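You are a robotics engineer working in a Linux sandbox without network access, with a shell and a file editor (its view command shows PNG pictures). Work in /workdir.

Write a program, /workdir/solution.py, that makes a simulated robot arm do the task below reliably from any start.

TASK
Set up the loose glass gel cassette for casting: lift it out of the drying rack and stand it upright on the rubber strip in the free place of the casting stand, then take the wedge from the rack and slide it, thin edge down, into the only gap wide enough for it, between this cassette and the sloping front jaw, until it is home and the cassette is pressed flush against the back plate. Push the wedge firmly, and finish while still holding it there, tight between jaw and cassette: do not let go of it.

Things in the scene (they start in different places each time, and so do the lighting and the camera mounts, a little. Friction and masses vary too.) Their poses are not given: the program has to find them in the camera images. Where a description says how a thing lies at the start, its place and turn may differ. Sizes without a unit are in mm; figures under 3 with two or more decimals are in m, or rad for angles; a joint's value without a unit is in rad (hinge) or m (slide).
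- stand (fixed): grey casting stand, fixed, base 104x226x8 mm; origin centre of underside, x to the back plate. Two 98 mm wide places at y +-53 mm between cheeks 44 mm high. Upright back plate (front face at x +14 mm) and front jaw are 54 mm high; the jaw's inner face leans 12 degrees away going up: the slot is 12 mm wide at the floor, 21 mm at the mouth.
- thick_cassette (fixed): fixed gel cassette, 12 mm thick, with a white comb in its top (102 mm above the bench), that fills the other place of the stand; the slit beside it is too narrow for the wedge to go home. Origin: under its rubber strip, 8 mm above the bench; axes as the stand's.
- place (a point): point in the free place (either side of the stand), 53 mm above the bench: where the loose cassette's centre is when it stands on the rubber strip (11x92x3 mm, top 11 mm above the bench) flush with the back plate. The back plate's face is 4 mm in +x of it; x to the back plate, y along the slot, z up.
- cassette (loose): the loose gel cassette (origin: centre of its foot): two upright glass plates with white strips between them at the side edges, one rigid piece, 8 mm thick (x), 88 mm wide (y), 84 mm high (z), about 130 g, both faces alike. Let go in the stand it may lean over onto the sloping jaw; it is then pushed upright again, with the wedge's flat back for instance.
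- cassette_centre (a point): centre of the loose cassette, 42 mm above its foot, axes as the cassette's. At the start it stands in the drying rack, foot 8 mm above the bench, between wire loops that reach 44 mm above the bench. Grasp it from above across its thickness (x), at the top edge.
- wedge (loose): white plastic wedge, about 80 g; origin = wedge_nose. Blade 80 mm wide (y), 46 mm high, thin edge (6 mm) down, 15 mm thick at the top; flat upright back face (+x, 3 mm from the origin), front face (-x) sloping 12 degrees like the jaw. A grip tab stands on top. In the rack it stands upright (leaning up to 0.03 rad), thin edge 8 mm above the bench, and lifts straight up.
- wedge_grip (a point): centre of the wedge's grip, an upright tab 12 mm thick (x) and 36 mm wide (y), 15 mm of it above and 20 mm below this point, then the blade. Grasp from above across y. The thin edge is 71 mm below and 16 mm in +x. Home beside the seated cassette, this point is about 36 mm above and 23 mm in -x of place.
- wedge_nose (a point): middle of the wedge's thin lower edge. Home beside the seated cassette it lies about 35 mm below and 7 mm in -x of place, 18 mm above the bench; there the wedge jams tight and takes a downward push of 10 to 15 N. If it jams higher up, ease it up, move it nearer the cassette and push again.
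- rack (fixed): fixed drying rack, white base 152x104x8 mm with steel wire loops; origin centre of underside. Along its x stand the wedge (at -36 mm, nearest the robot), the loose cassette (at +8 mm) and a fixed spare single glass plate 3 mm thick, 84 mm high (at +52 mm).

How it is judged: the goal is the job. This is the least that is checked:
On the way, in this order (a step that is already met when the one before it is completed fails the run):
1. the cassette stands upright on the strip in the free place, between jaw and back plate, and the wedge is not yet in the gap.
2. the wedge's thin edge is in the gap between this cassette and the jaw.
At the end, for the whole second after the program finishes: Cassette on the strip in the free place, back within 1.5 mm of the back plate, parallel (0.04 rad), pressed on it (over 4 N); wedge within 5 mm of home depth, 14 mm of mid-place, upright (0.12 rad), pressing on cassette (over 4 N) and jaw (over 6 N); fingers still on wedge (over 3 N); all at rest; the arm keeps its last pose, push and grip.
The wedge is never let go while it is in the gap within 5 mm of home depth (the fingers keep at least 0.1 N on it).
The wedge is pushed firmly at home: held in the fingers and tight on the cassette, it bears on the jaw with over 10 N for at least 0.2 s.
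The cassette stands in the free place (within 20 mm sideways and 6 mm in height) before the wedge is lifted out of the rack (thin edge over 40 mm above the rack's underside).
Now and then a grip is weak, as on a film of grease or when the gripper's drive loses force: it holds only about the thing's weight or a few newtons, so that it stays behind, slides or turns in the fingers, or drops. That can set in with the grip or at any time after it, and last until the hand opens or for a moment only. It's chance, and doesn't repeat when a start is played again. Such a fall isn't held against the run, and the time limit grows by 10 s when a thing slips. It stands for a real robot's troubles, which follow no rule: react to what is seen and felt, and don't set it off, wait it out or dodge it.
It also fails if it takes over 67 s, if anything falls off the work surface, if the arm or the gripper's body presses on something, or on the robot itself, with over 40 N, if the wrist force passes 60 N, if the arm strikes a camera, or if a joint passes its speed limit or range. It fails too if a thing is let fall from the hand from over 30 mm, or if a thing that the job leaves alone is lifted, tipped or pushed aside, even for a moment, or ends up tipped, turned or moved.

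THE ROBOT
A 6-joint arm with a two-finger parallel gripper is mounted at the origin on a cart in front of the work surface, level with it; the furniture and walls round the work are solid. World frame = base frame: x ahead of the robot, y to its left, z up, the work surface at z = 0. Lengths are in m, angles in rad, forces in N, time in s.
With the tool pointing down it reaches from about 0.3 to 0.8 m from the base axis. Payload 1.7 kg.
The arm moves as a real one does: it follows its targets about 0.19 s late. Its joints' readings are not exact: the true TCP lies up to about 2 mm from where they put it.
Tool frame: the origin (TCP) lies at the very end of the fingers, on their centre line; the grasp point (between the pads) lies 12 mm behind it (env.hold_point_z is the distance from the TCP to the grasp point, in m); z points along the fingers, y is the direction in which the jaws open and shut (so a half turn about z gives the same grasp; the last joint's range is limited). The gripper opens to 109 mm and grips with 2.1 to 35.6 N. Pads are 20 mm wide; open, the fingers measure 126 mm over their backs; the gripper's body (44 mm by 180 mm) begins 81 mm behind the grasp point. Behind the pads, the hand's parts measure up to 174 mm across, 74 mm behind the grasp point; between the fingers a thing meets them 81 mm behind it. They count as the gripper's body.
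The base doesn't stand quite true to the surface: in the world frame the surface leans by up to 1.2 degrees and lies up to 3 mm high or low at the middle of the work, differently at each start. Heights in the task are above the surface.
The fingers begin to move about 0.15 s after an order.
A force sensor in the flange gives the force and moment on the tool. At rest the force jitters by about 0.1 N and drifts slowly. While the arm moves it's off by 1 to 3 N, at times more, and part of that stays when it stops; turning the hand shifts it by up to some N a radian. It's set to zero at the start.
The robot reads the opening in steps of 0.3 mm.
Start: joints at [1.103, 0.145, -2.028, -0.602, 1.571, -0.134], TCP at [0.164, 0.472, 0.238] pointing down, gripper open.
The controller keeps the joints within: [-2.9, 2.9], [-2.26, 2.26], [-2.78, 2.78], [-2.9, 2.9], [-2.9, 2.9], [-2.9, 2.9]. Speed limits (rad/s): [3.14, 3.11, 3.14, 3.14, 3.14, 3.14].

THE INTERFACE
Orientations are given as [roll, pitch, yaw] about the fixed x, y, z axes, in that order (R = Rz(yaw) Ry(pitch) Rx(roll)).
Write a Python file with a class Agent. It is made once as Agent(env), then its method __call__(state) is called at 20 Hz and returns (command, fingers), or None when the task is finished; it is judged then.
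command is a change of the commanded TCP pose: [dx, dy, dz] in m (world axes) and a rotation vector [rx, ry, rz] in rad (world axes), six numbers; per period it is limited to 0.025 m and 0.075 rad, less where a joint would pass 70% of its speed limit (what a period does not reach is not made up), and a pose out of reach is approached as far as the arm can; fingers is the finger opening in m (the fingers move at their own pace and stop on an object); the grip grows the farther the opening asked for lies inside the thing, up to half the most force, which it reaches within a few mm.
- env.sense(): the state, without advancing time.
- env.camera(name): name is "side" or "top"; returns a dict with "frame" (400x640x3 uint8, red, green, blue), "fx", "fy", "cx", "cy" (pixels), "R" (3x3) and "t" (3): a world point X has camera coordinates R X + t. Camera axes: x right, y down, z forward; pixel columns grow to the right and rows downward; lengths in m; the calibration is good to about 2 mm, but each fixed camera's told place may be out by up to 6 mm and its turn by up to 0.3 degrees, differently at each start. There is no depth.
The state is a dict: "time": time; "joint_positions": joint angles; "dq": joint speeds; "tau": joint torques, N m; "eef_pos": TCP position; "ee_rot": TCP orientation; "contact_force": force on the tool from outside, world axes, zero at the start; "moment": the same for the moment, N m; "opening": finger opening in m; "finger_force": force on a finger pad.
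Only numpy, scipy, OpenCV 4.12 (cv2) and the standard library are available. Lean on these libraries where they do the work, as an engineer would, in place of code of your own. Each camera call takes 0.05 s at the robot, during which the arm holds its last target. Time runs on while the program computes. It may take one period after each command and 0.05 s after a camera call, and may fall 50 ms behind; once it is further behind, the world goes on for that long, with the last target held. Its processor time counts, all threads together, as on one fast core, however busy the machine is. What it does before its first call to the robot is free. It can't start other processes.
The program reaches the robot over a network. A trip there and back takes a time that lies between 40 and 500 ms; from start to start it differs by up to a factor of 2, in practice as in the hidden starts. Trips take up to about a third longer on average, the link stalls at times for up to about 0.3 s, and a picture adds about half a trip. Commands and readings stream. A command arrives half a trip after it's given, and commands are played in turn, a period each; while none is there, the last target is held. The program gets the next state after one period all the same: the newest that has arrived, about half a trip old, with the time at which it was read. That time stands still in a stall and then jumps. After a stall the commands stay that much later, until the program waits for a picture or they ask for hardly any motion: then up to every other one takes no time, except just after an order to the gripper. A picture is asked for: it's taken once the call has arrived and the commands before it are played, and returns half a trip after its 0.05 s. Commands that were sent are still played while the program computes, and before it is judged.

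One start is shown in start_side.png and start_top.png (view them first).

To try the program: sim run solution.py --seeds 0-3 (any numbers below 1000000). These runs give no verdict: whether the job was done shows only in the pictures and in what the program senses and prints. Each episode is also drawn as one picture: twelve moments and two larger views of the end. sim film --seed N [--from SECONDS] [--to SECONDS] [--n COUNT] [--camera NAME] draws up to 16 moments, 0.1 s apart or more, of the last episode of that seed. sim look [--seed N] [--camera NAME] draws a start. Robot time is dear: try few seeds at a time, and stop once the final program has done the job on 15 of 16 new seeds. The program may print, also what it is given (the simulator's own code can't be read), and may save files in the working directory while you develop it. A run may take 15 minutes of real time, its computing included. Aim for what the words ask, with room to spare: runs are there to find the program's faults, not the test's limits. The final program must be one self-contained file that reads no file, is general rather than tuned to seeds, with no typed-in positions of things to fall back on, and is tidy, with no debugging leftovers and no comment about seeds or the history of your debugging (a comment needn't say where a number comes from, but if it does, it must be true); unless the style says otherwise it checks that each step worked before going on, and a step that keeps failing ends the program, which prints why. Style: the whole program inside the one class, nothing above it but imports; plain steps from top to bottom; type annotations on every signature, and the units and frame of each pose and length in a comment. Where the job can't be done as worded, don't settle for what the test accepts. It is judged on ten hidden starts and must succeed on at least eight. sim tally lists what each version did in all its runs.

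View /workdir/start_side.png

View /workdir/start_top.png

```bash
cd /workdir; ls -la; sim --help; sim run --help; sim look --help; sim film --help; python3 -V; nproc
```

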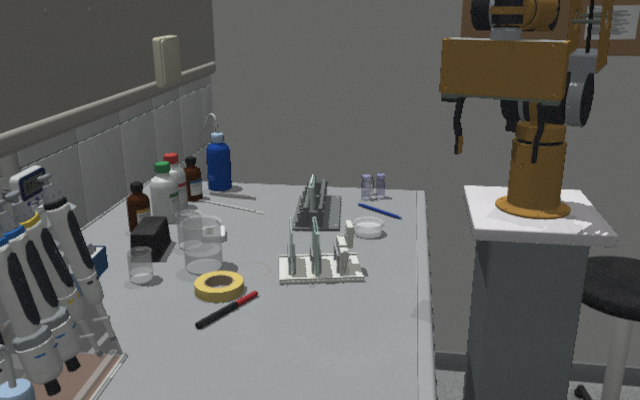

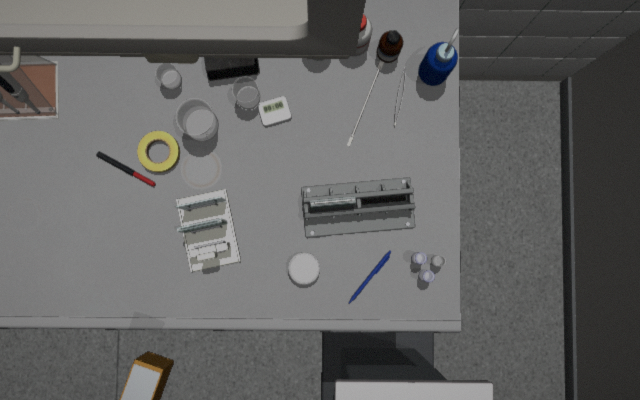

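```text
total 736
drwxr-xr-x  3 agent agent   4096 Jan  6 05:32 .
drwxr-xr-x 23 root  root    4096 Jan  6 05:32 ..
drwxr-xr-x  2 agent agent   4096 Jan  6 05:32 pics
-rw-r--r--  1 agent agent 382339 Jan  1  1970 start_side.png
-rw-r--r--  1 agent agent 356219 Jan  1  1970 start_top.png
usage: sim [-h] {run,look,film,tally} ...

positional arguments:
  {run,look,film,tally}

options:
  -h, --help            show this help message and exit
usage: sim run [-h] [--seeds SEEDS] [--film] program

positional arguments:
  program

options:
  -h, --help     show this help message and exit
  --seeds SEEDS
  --film
usage: sim look [-h] [--seed SEED] [--camera CAMERA]

options:
  -h, --help       show this help message and exit
  --seed SEED
  --camera CAMERA
usage: sim film [-h] [--seed SEED] [--from START] [--to STOP] [--n N]
                [--camera CAMERA]

options:
  -h, --help       show this help message and exit
  --seed SEED
  --from START
  --to STOP
  --n N
  --camera CAMERA
Python 3.13.15
4
```

```bash
cd /workdir; for s in 0 1 2 3; do sim look --seed $s; done; ls -la pics; sim tally; python3 -c "import cv2,scipy,numpy;print(cv2.__version__,scipy.__version__,numpy.__version__)"; pip list 2>/dev/null
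```

```text
picture: /workdir/pics/look_1.png
picture: /workdir/pics/look_2.png
picture: /workdir/pics/look_3.png
picture: /workdir/pics/look_4.png
total 1484
drwxr-xr-x 2 agent agent   4096 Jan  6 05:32 .
drwxr-xr-x 3 agent agent   4096 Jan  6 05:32 ..
-rw-r--r-- 1 agent agent 371744 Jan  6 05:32 look_1.png
-rw-r--r-- 1 agent agent 373912 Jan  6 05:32 look_2.png
-rw-r--r-- 1 agent agent 379096 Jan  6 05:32 look_3.png
-rw-r--r-- 1 agent agent 377489 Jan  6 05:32 look_4.png
no runs yet
4.12.0 1.16.1 2.3.5
```

```bash
cd /workdir; for s in 0 1 2 3; do sim look --seed $s --camera top; done; python3 -c "
import cv2,numpy as np
im=[cv2.imread(f'pics/look_{i}.png') for i in range(1,9)]
print([i.shape for i in im])
cv2.imwrite('m.png',np.vstack([np.hstack([im[i],im[i+4]]) for i in range(4)]))"
```

View /workdir/m.png

```text
picture: /workdir/pics/look_5.png
picture: /workdir/pics/look_6.png
picture: /workdir/pics/look_7.png
picture: /workdir/pics/look_8.png
[(400, 640, 3), (400, 640, 3), (400, 640, 3), (400, 640, 3), (400, 640, 3), (400, 640, 3), (400, 640, 3), (400, 640, 3)]
```

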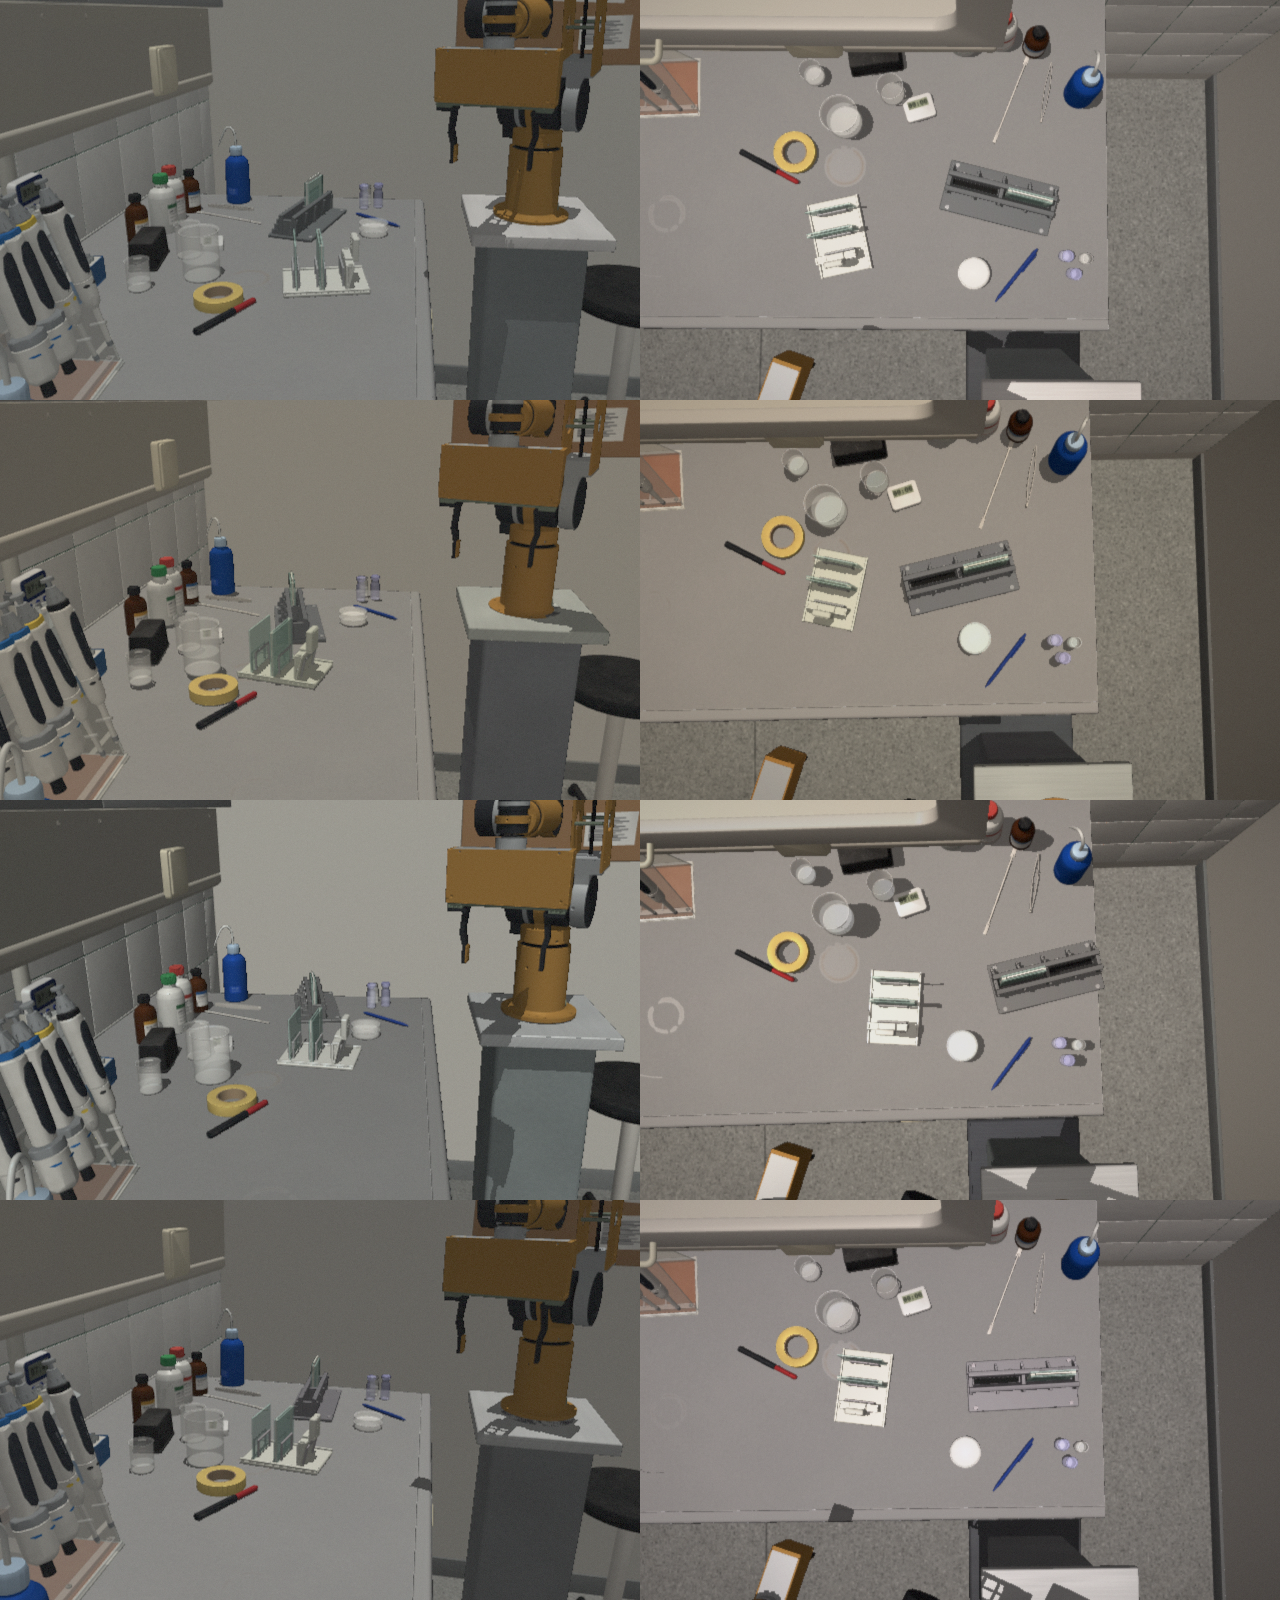

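```bash
cd /workdir; mkdir -p data; cat > cap.py <<'E'
import numpy as np, pickle, time, os
class Agent:
    def __init__(s, env):
        s.env=env
    def __call__(s, st):
        e=s.env
        d={'st':st}
        d['top']=e.camera('top'); t1=e.sense()['time']; d['side']=e.camera('side'); t2=e.sense()['time']
        d['top2']=e.camera('top')
        n=len(os.listdir('/workdir/data'))
        pickle.dump(d,open(f'/workdir/data/c{n}.pkl','wb'))
        print(n,st['time'],t1,t2)
        if n==0:
            print(st,e.hold_point_z)
        for c in('top','side'):
            k=d[c]; print(c,k['fx'],k['fy'],k['cx'],k['cy'],(-np.array(k['R']).T@k['t']).round(3),np.round(k['R'],3).tolist())
        return None
E
sim run cap.py --seeds 0-7; ls data pics
```

```text
seed 0: ran (2.08 s)
  peaks (forces smoothed over 0.04 s; joint_speed as a share of its limit): {'wrist_N': 0.08, 'joint_speed': 0.0}
  printed:
    3 0.0 0.1833 0.4583
    top 682.8286253519391 682.8286253519391 318.47473323762017 200.69815026017733 [0.405 0.194 1.39 ] [[0.003, -1.0, -0.009], [-0.997, -0.002, -0.078], [0.078, 0.01, -0.997]]
    side 604.8365498726093 604.8365498726093 316.74079905350027 196.04831072704496 [0.294 1.437 0.478] [[-0.989, -0.149, -0.014], [-0.031, 0.299, -0.954], [0.146, -0.943, -0.3]]
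seed 1: ran (1.91 s)
  peaks (forces smoothed over 0.04 s; joint_speed as a share of its limit): {'wrist_N': 0.01, 'joint_speed': 0.0}
  printed:
    0 0.0 0.15 0.3583
    {'time': 0.0, 'joint_positions': array([ 1.10301016,  0.14559217, -2.02913113, -0.60193336,  1.57081325,
           -0.13399586]), 'dq': array([-0.00051101,  0.00040649, -0.00185316, -0.00094073,  0.00206998,
            0.00154103]), 'tau': array([-2.90748733e-01, -2.38872358e+01,  1.30495321e+01, -3.18610201e+00,
           -4.11238281e-03,  9.80853710e-03]), 'eef_pos': array([0.16358018, 0.47200037, 0.23765907]), 'ee_rot': array([-3.14130954e+00,  1.97347896e-03,  1.23700627e+00]), 'contact_force': array([0., 0., 0.]), 'moment': array([0.01443307, 0.00962149, 0.00543854]), 'finger_force': 0.0, 'opening': 0.1088} 0.0115
    top 682.8286253519391 682.8286253519391 318.47473323762017 200.69815026017733 [0.427 0.201 1.383] [[-0.019, -1.0, 0.007], [-0.999, 0.019, -0.037], [0.037, -0.008, -0.999]]
    side 604.8365498726093 604.8365498726093 316.74079905350027 196.04831072704496 [0.32  1.448 0.486] [[-0.991, -0.133, 0.009], [-0.05, 0.307, -0.951], [0.123, -0.943, -0.311]]
seed 2: ran (1.82 s)
  peaks (forces smoothed over 0.04 s; joint_speed as a share of its limit): {'wrist_N': 0.02, 'joint_speed': 0.0}
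  printed:
    1 0.0 0.125 0.3083
    top 682.8286253519391 682.8286253519391 318.47473323762017 200.69815026017733 [0.386 0.172 1.41 ] [[-0.029, -0.999, -0.019], [-0.996, 0.031, -0.079], [0.079, 0.017, -0.997]]
    side 604.8365498726093 604.8365498726093 316.74079905350027 196.04831072704496 [0.315 1.435 0.495] [[-0.989, -0.148, -0.029], [-0.019, 0.315, -0.949], [0.15, -0.937, -0.315]]
seed 3: ran (2.08 s)
  peaks (forces smoothed over 0.04 s; joint_speed as a share of its limit): {'wrist_N': 0.07, 'joint_speed': 0.0}
  printed:
    2 0.0 0.1917 0.4583
    top 682.8286253519391 682.8286253519391 318.47473323762017 200.69815026017733 [0.378 0.183 1.402] [[-0.012, -1.0, -0.009], [-0.997, 0.013, -0.081], [0.081, 0.008, -0.997]]
    side 604.8365498726093 604.8365498726093 316.74079905350027 196.04831072704496 [0.284 1.437 0.477] [[-0.985, -0.173, 0.006], [-0.059, 0.303, -0.951], [0.162, -0.937, -0.309]]
seed 4: ran (1.8 s)
  peaks (forces smoothed over 0.04 s; joint_speed as a share of its limit): {'wrist_N': 0.09, 'joint_speed': 0.0}
  printed:
    5 0.0 0.1167 0.2833
    top 682.8286253519391 682.8286253519391 318.47473323762017 200.69815026017733 [0.423 0.202 1.383] [[-0.033, -0.999, 0.01], [-0.997, 0.032, -0.069], [0.069, -0.012, -0.998]]
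    side 604.8365498726093 604.8365498726093 316.74079905350027 196.04831072704496 [0.306 1.45  0.486] [[-0.985, -0.17, 0.039], [-0.086, 0.284, -0.955], [0.151, -0.944, -0.295]]
seed 5: ran (2.03 s)
  peaks (forces smoothed over 0.04 s; joint_speed as a share of its limit): {'wrist_N': 0.09, 'joint_speed': 0.0}
  printed:
    4 0.0 0.1167 0.4917
    top 682.8286253519391 682.8286253519391 318.47473323762017 200.69815026017733 [0.381 0.173 1.408] [[-0.02, -1.0, -0.015], [-0.996, 0.021, -0.086], [0.086, 0.013, -0.996]]
    side 604.8365498726093 604.8365498726093 316.74079905350027 196.04831072704496 [0.323 1.429 0.491] [[-0.991, -0.129, -0.023], [-0.02, 0.323, -0.946], [0.129, -0.938, -0.323]]
seed 6: ran (1.84 s)
  peaks (forces smoothed over 0.04 s; joint_speed as a share of its limit): {'wrist_N': 0.09, 'joint_speed': 0.0}
  printed:
    6 0.0 0.1333 0.3167
    top 682.8286253519391 682.8286253519391 318.47473323762017 200.69815026017733 [0.409 0.174 1.414] [[0.024, -1.0, -0.007], [-0.998, -0.023, -0.059], [0.059, 0.008, -0.998]]
    side 604.8365498726093 604.8365498726093 316.74079905350027 196.04831072704496 [0.304 1.436 0.495] [[-0.988, -0.156, 0.013], [-0.062, 0.316, -0.947], [0.143, -0.936, -0.321]]
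seed 7: ran (1.79 s)
  peaks (forces smoothed over 0.04 s; joint_speed as a share of its limit): {'wrist_N': 0.02, 'joint_speed': 0.0}
  printed:
    7 0.0 0.1333 0.2833
    top 682.8286253519391 682.8286253519391 318.47473323762017 200.69815026017733 [0.393 0.186 1.38 ] [[-0.016, -1.0, 0.01], [-0.997, 0.015, -0.07], [0.07, -0.011, -0.998]]
    side 604.8365498726093 604.8365498726093 316.74079905350027 196.04831072704496 [0.291 1.416 0.475] [[-0.986, -0.165, 0.009], [-0.058, 0.294, -0.954], [0.155, -0.942, -0.299]]
8 run
data:
c0.pkl
c1.pkl
c2.pkl
c3.pkl
c4.pkl
c5.pkl
c6.pkl
c7.pkl

pics:
look_1.png
look_2.png
look_3.png
look_4.png
look_5.png
look_6.png
look_7.png
look_8.png
```

```bash
cd /workdir; cat > crop.py <<'E'
import pickle,cv2,numpy as np
D=[pickle.load(open(f'data/c{i}.pkl','rb')) for i in range(8)]
ims=[]
for d in D:
    f=d['top']['frame'][130:300,140:480,::-1]
    ims.append(cv2.resize(f,None,fx=2.8,fy=2.8,interpolation=cv2.INTER_CUBIC))
cv2.imwrite('m.png',np.vstack([np.hstack(ims[i:i+2]) for i in range(0,8,2)]))
ims=[]
for d in D:
    f=d['side']['frame'][150:310,230:390,::-1]
    ims.append(cv2.resize(f,None,fx=3,fy=3,interpolation=cv2.INTER_CUBIC))
cv2.imwrite('m2.png',np.vstack([np.hstack(ims[i:i+4]) for i in range(0,8,4)]))
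print(np.std(D[0]['top']['frame'].astype(float)-D[0]['top2']['frame']))
E
python3 crop.py
```

View /workdir/m.png

View /workdir/m2.png

```text
1.9448409631383154
```

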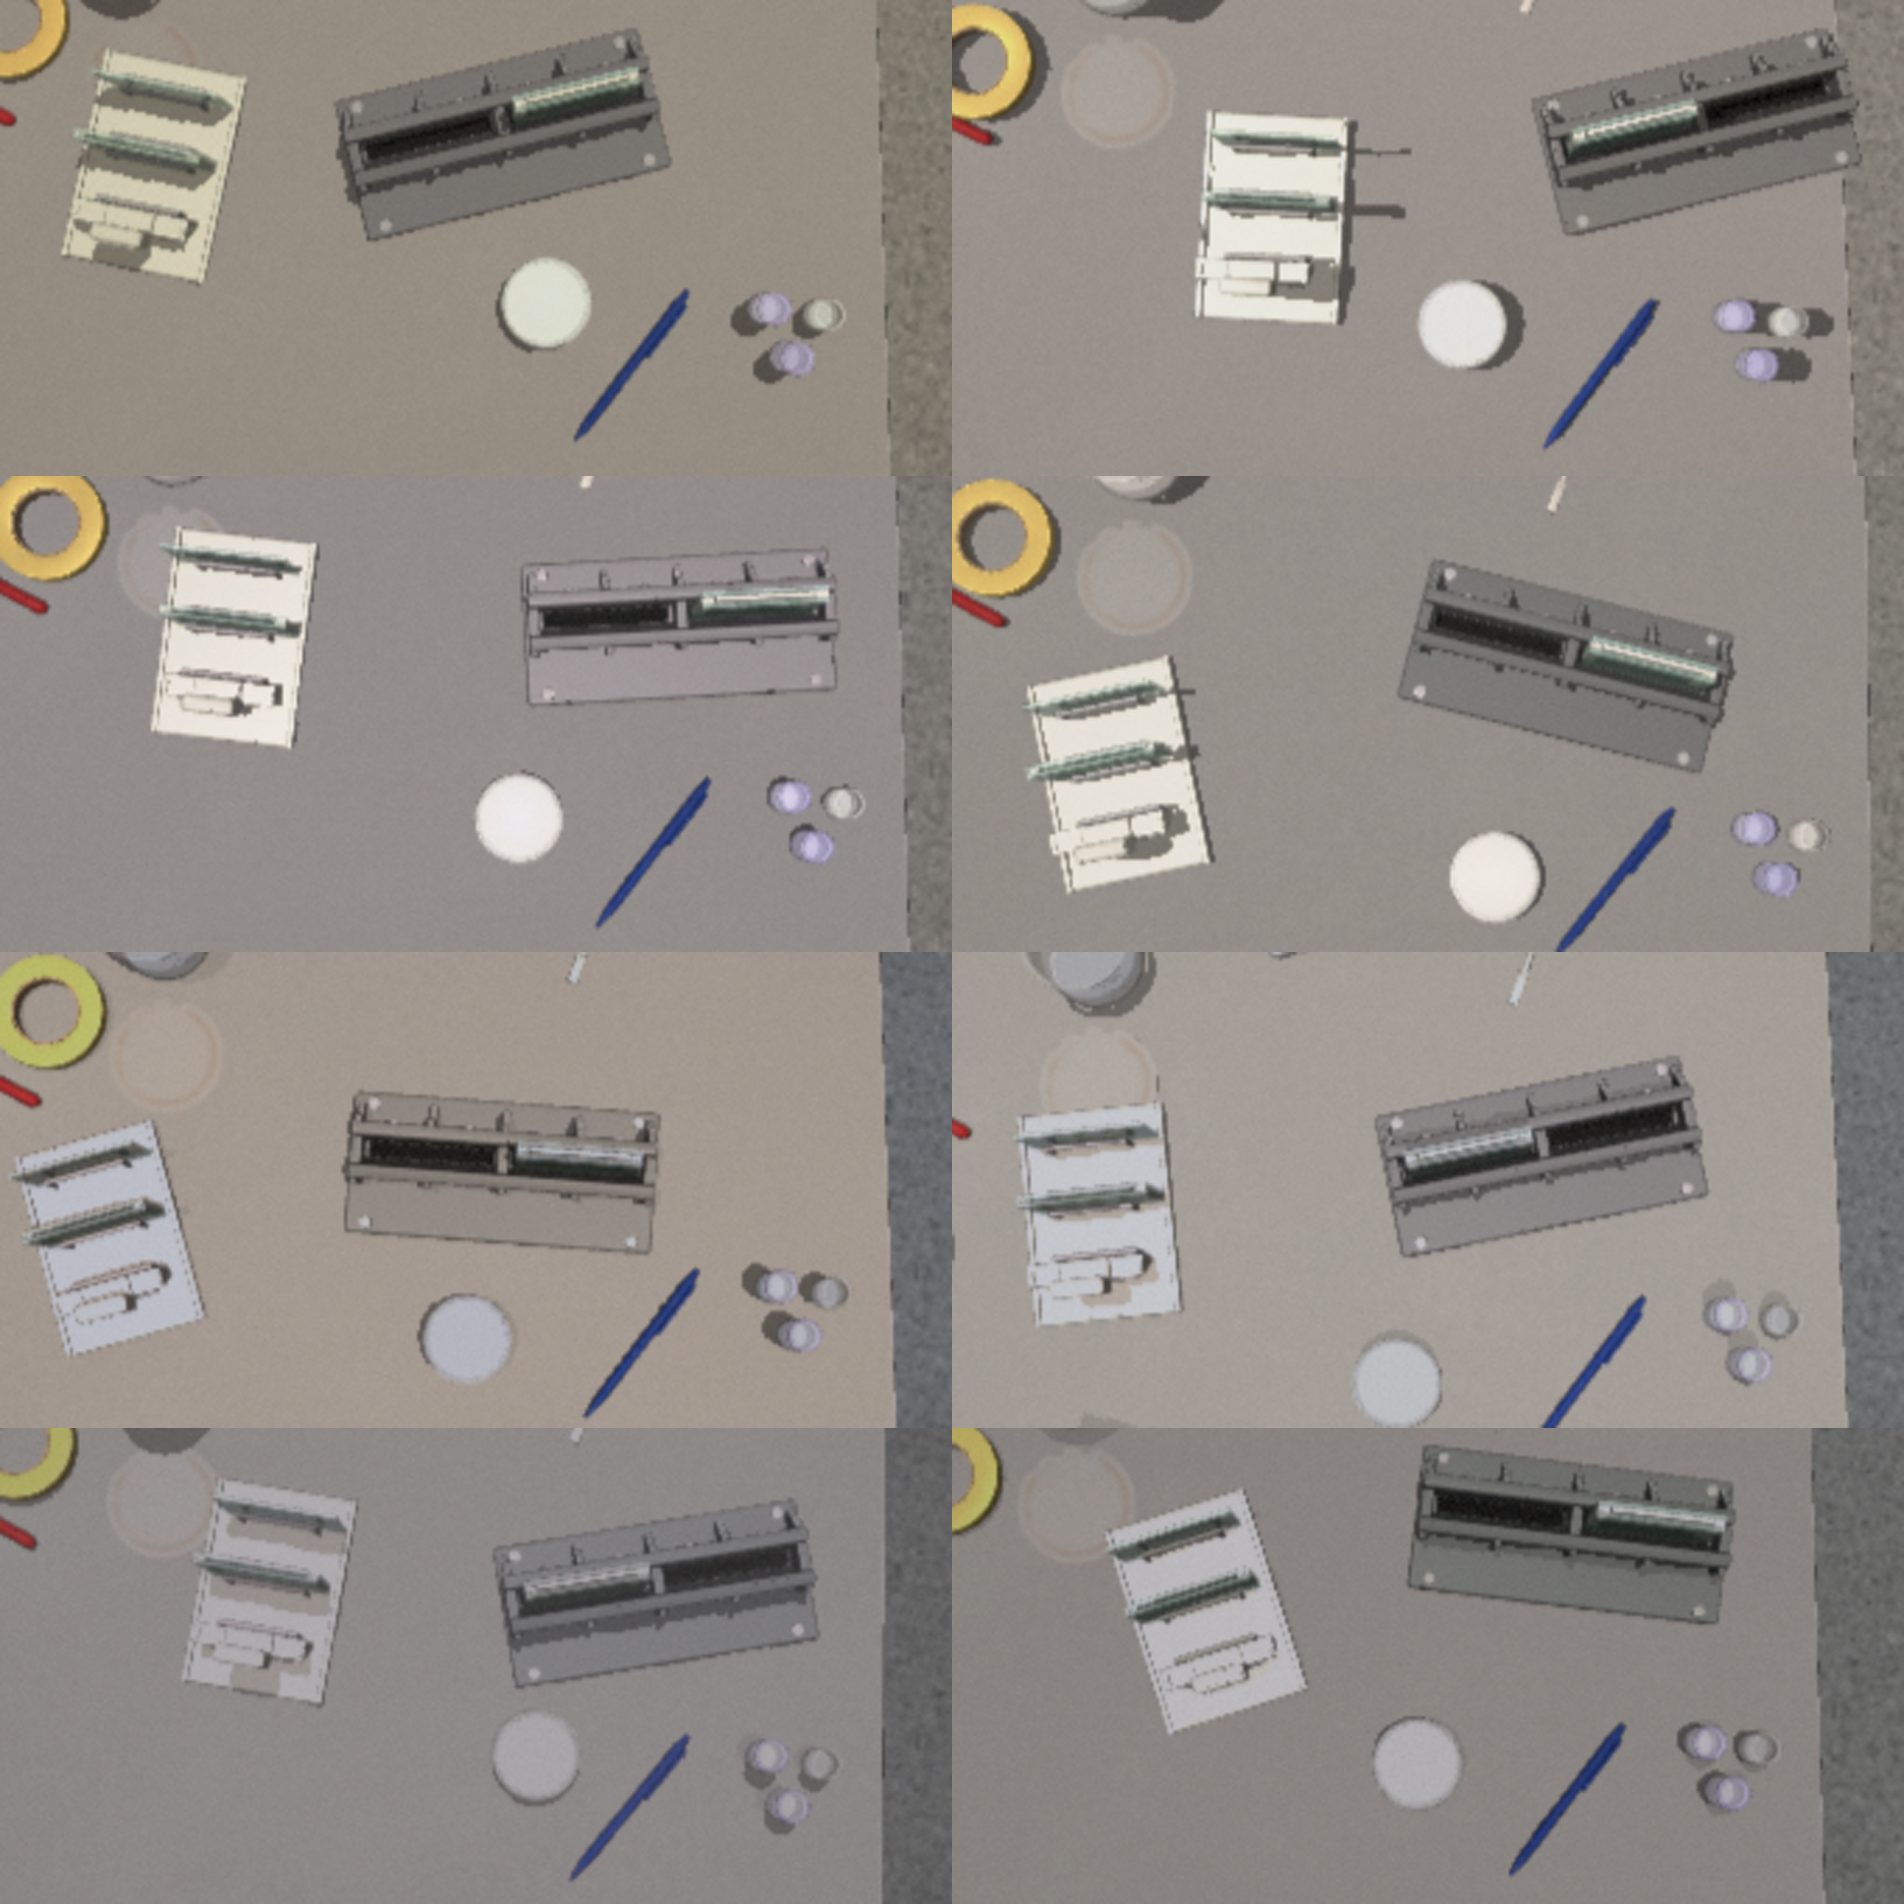

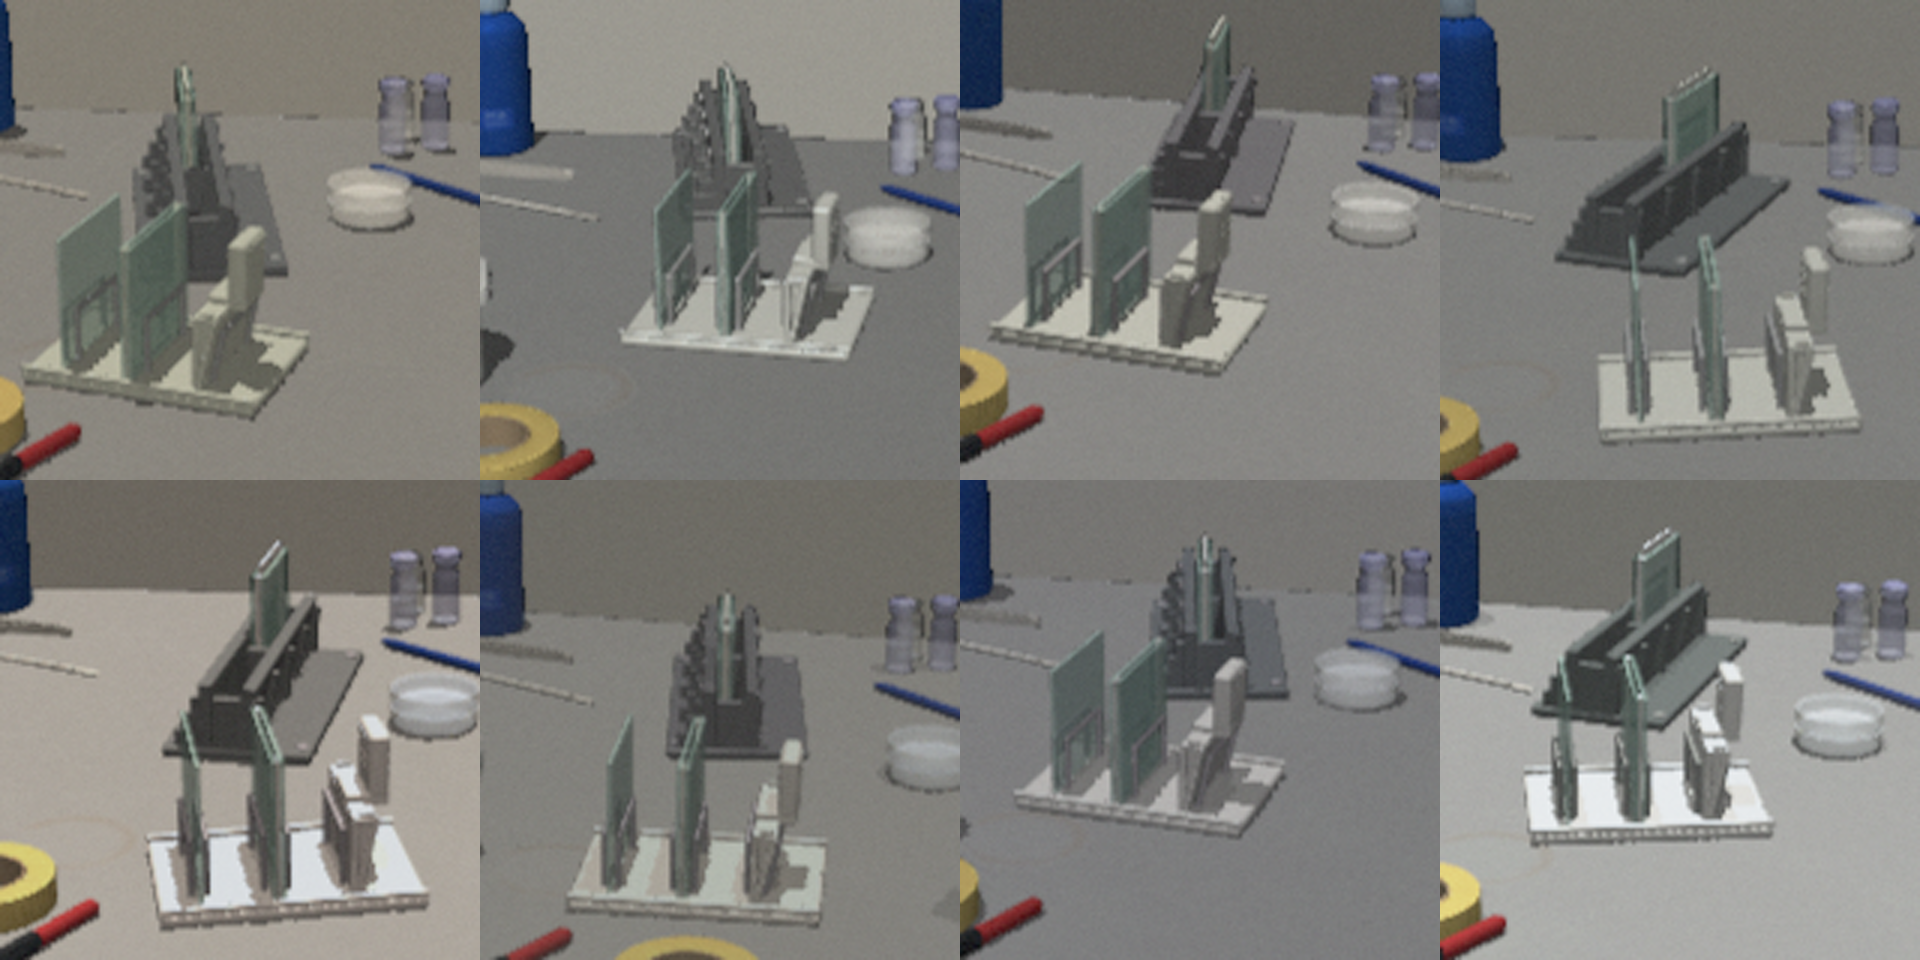

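```bash
cd /workdir; cat > v0.py <<'E'
import pickle,cv2,numpy as np,time
from scipy.optimize import minimize
from scipy.ndimage import map_coordinates
D=[pickle.load(open(f'data/c{i}.pkl','rb')) for i in range(8)]
def proj(c,X):
    Y=X@np.array(c['R']).T+c['t']; return np.stack([c['fx']*Y[...,0]/Y[...,2]+c['cx'],c['fy']*Y[...,1]/Y[...,2]+c['cy']],-1)
def rect(c,pose,z,hx,hy,step,interp=cv2.INTER_LINEAR):
    x,y=np.meshgrid(np.arange(-hx,hx+1e-9,step),np.arange(-hy,hy+1e-9,step),indexing='ij')
    cs,sn=np.cos(pose[2]),np.sin(pose[2])
    X=np.stack([pose[0]+cs*x-sn*y,pose[1]+sn*x+cs*y,0*x+z],-1)
    uv=proj(c,X).astype(np.float32)
    return cv2.remap(c['frame'],uv,None,interp,borderMode=cv2.BORDER_REPLICATE)
def find(c,sx,sy):
    best=(-1,)
    for yaw in np.arange(-.6,.61,.03):
        im=np.log(rect(c,(.52,.12,yaw),.008,.3,.46,.002).astype(np.float32)+10)
        gx=np.minimum(np.abs(cv2.Sobel(im,-1,0,1)).mean(2)/4,.15); gy=np.minimum(np.abs(cv2.Sobel(im,-1,1,0)).mean(2)/4,.15)
        a,b=round(sx/.004),round(sy/.004)
        ex=cv2.blur(np.maximum(gx-gy,0),(2*b+1,1)); ey=cv2.blur(np.maximum(gy-gx,0),(1,2*a+1))
        s=(np.roll(ex,a,0)*np.roll(ex,-a,0)*np.roll(ey,b,1)*np.roll(ey,-b,1)).clip(0)**.25
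        i,j=np.unravel_index(s.argmax(),s.shape)
        if s[i,j]>best[0]:
            x,y=i*.002-.3,j*.002-.46
            best=(s[i,j],(.52+np.cos(yaw)*x-np.sin(yaw)*y,.12+np.sin(yaw)*x+np.cos(yaw)*y,yaw))
    return best
if __name__=='__main__':
  A=[];B=[];P=[]
  for d in D:
    t=time.time();r=find(d['top'],.152,.104);s=find(d['top'],.104,.226);print(np.round(r[0],3),np.round(r[1],3),np.round(s[0],3),np.round(s[1],3),time.time()-t)
    P.append((r[1],s[1]))
    A.append(rect(d['top'],r[1],.008,.09,.07,.0003,cv2.INTER_CUBIC)[::-1,::-1,::-1]);B.append(rect(d['top'],s[1],.008,.065,.13,.0003,cv2.INTER_CUBIC)[::-1,::-1,::-1])
  pickle.dump(P,open('P.pkl','wb'))
  cv2.imwrite('m.png',np.vstack([np.hstack(A[i:i+4]) for i in (0,4)]))
  cv2.imwrite('m2.png',np.vstack([np.hstack(B[i:i+2]) for i in (0,2,4,6)]))
E
python3 v0.py
```

View /workdir/m.png

View /workdir/m2.png

```text
0.092 [ 0.508  0.44  -0.24 ] 0.085 [0.527 0.185 0.21 ] 1.2367944717407227
0.105 [ 0.489  0.33  -0.06 ] 0.072 [0.544 0.017 0.21 ] 0.8643863201141357
0.107 [ 0.523  0.392 -0.12 ] 0.084 [0.528 0.066 0.03 ] 0.9246635437011719
0.095 [0.439 0.45  0.21 ] 0.084 [ 0.52   0.128 -0.24 ] 0.9500761032104492
0.088 [0.445 0.481 0.27 ] 0.086 [ 0.486  0.189 -0.09 ] 0.9431390762329102
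0.078 [0.481 0.442 0.06 ] 0.079 [0.511 0.124 0.18 ] 0.9558043479919434
0.097 [ 0.515  0.357 -0.15 ] 0.073 [0.52  0.073 0.18 ] 0.946873664855957
0.109 [0.502 0.349 0.3  ] 0.078 [ 0.555  0.084 -0.15 ] 0.9255623817443848
```

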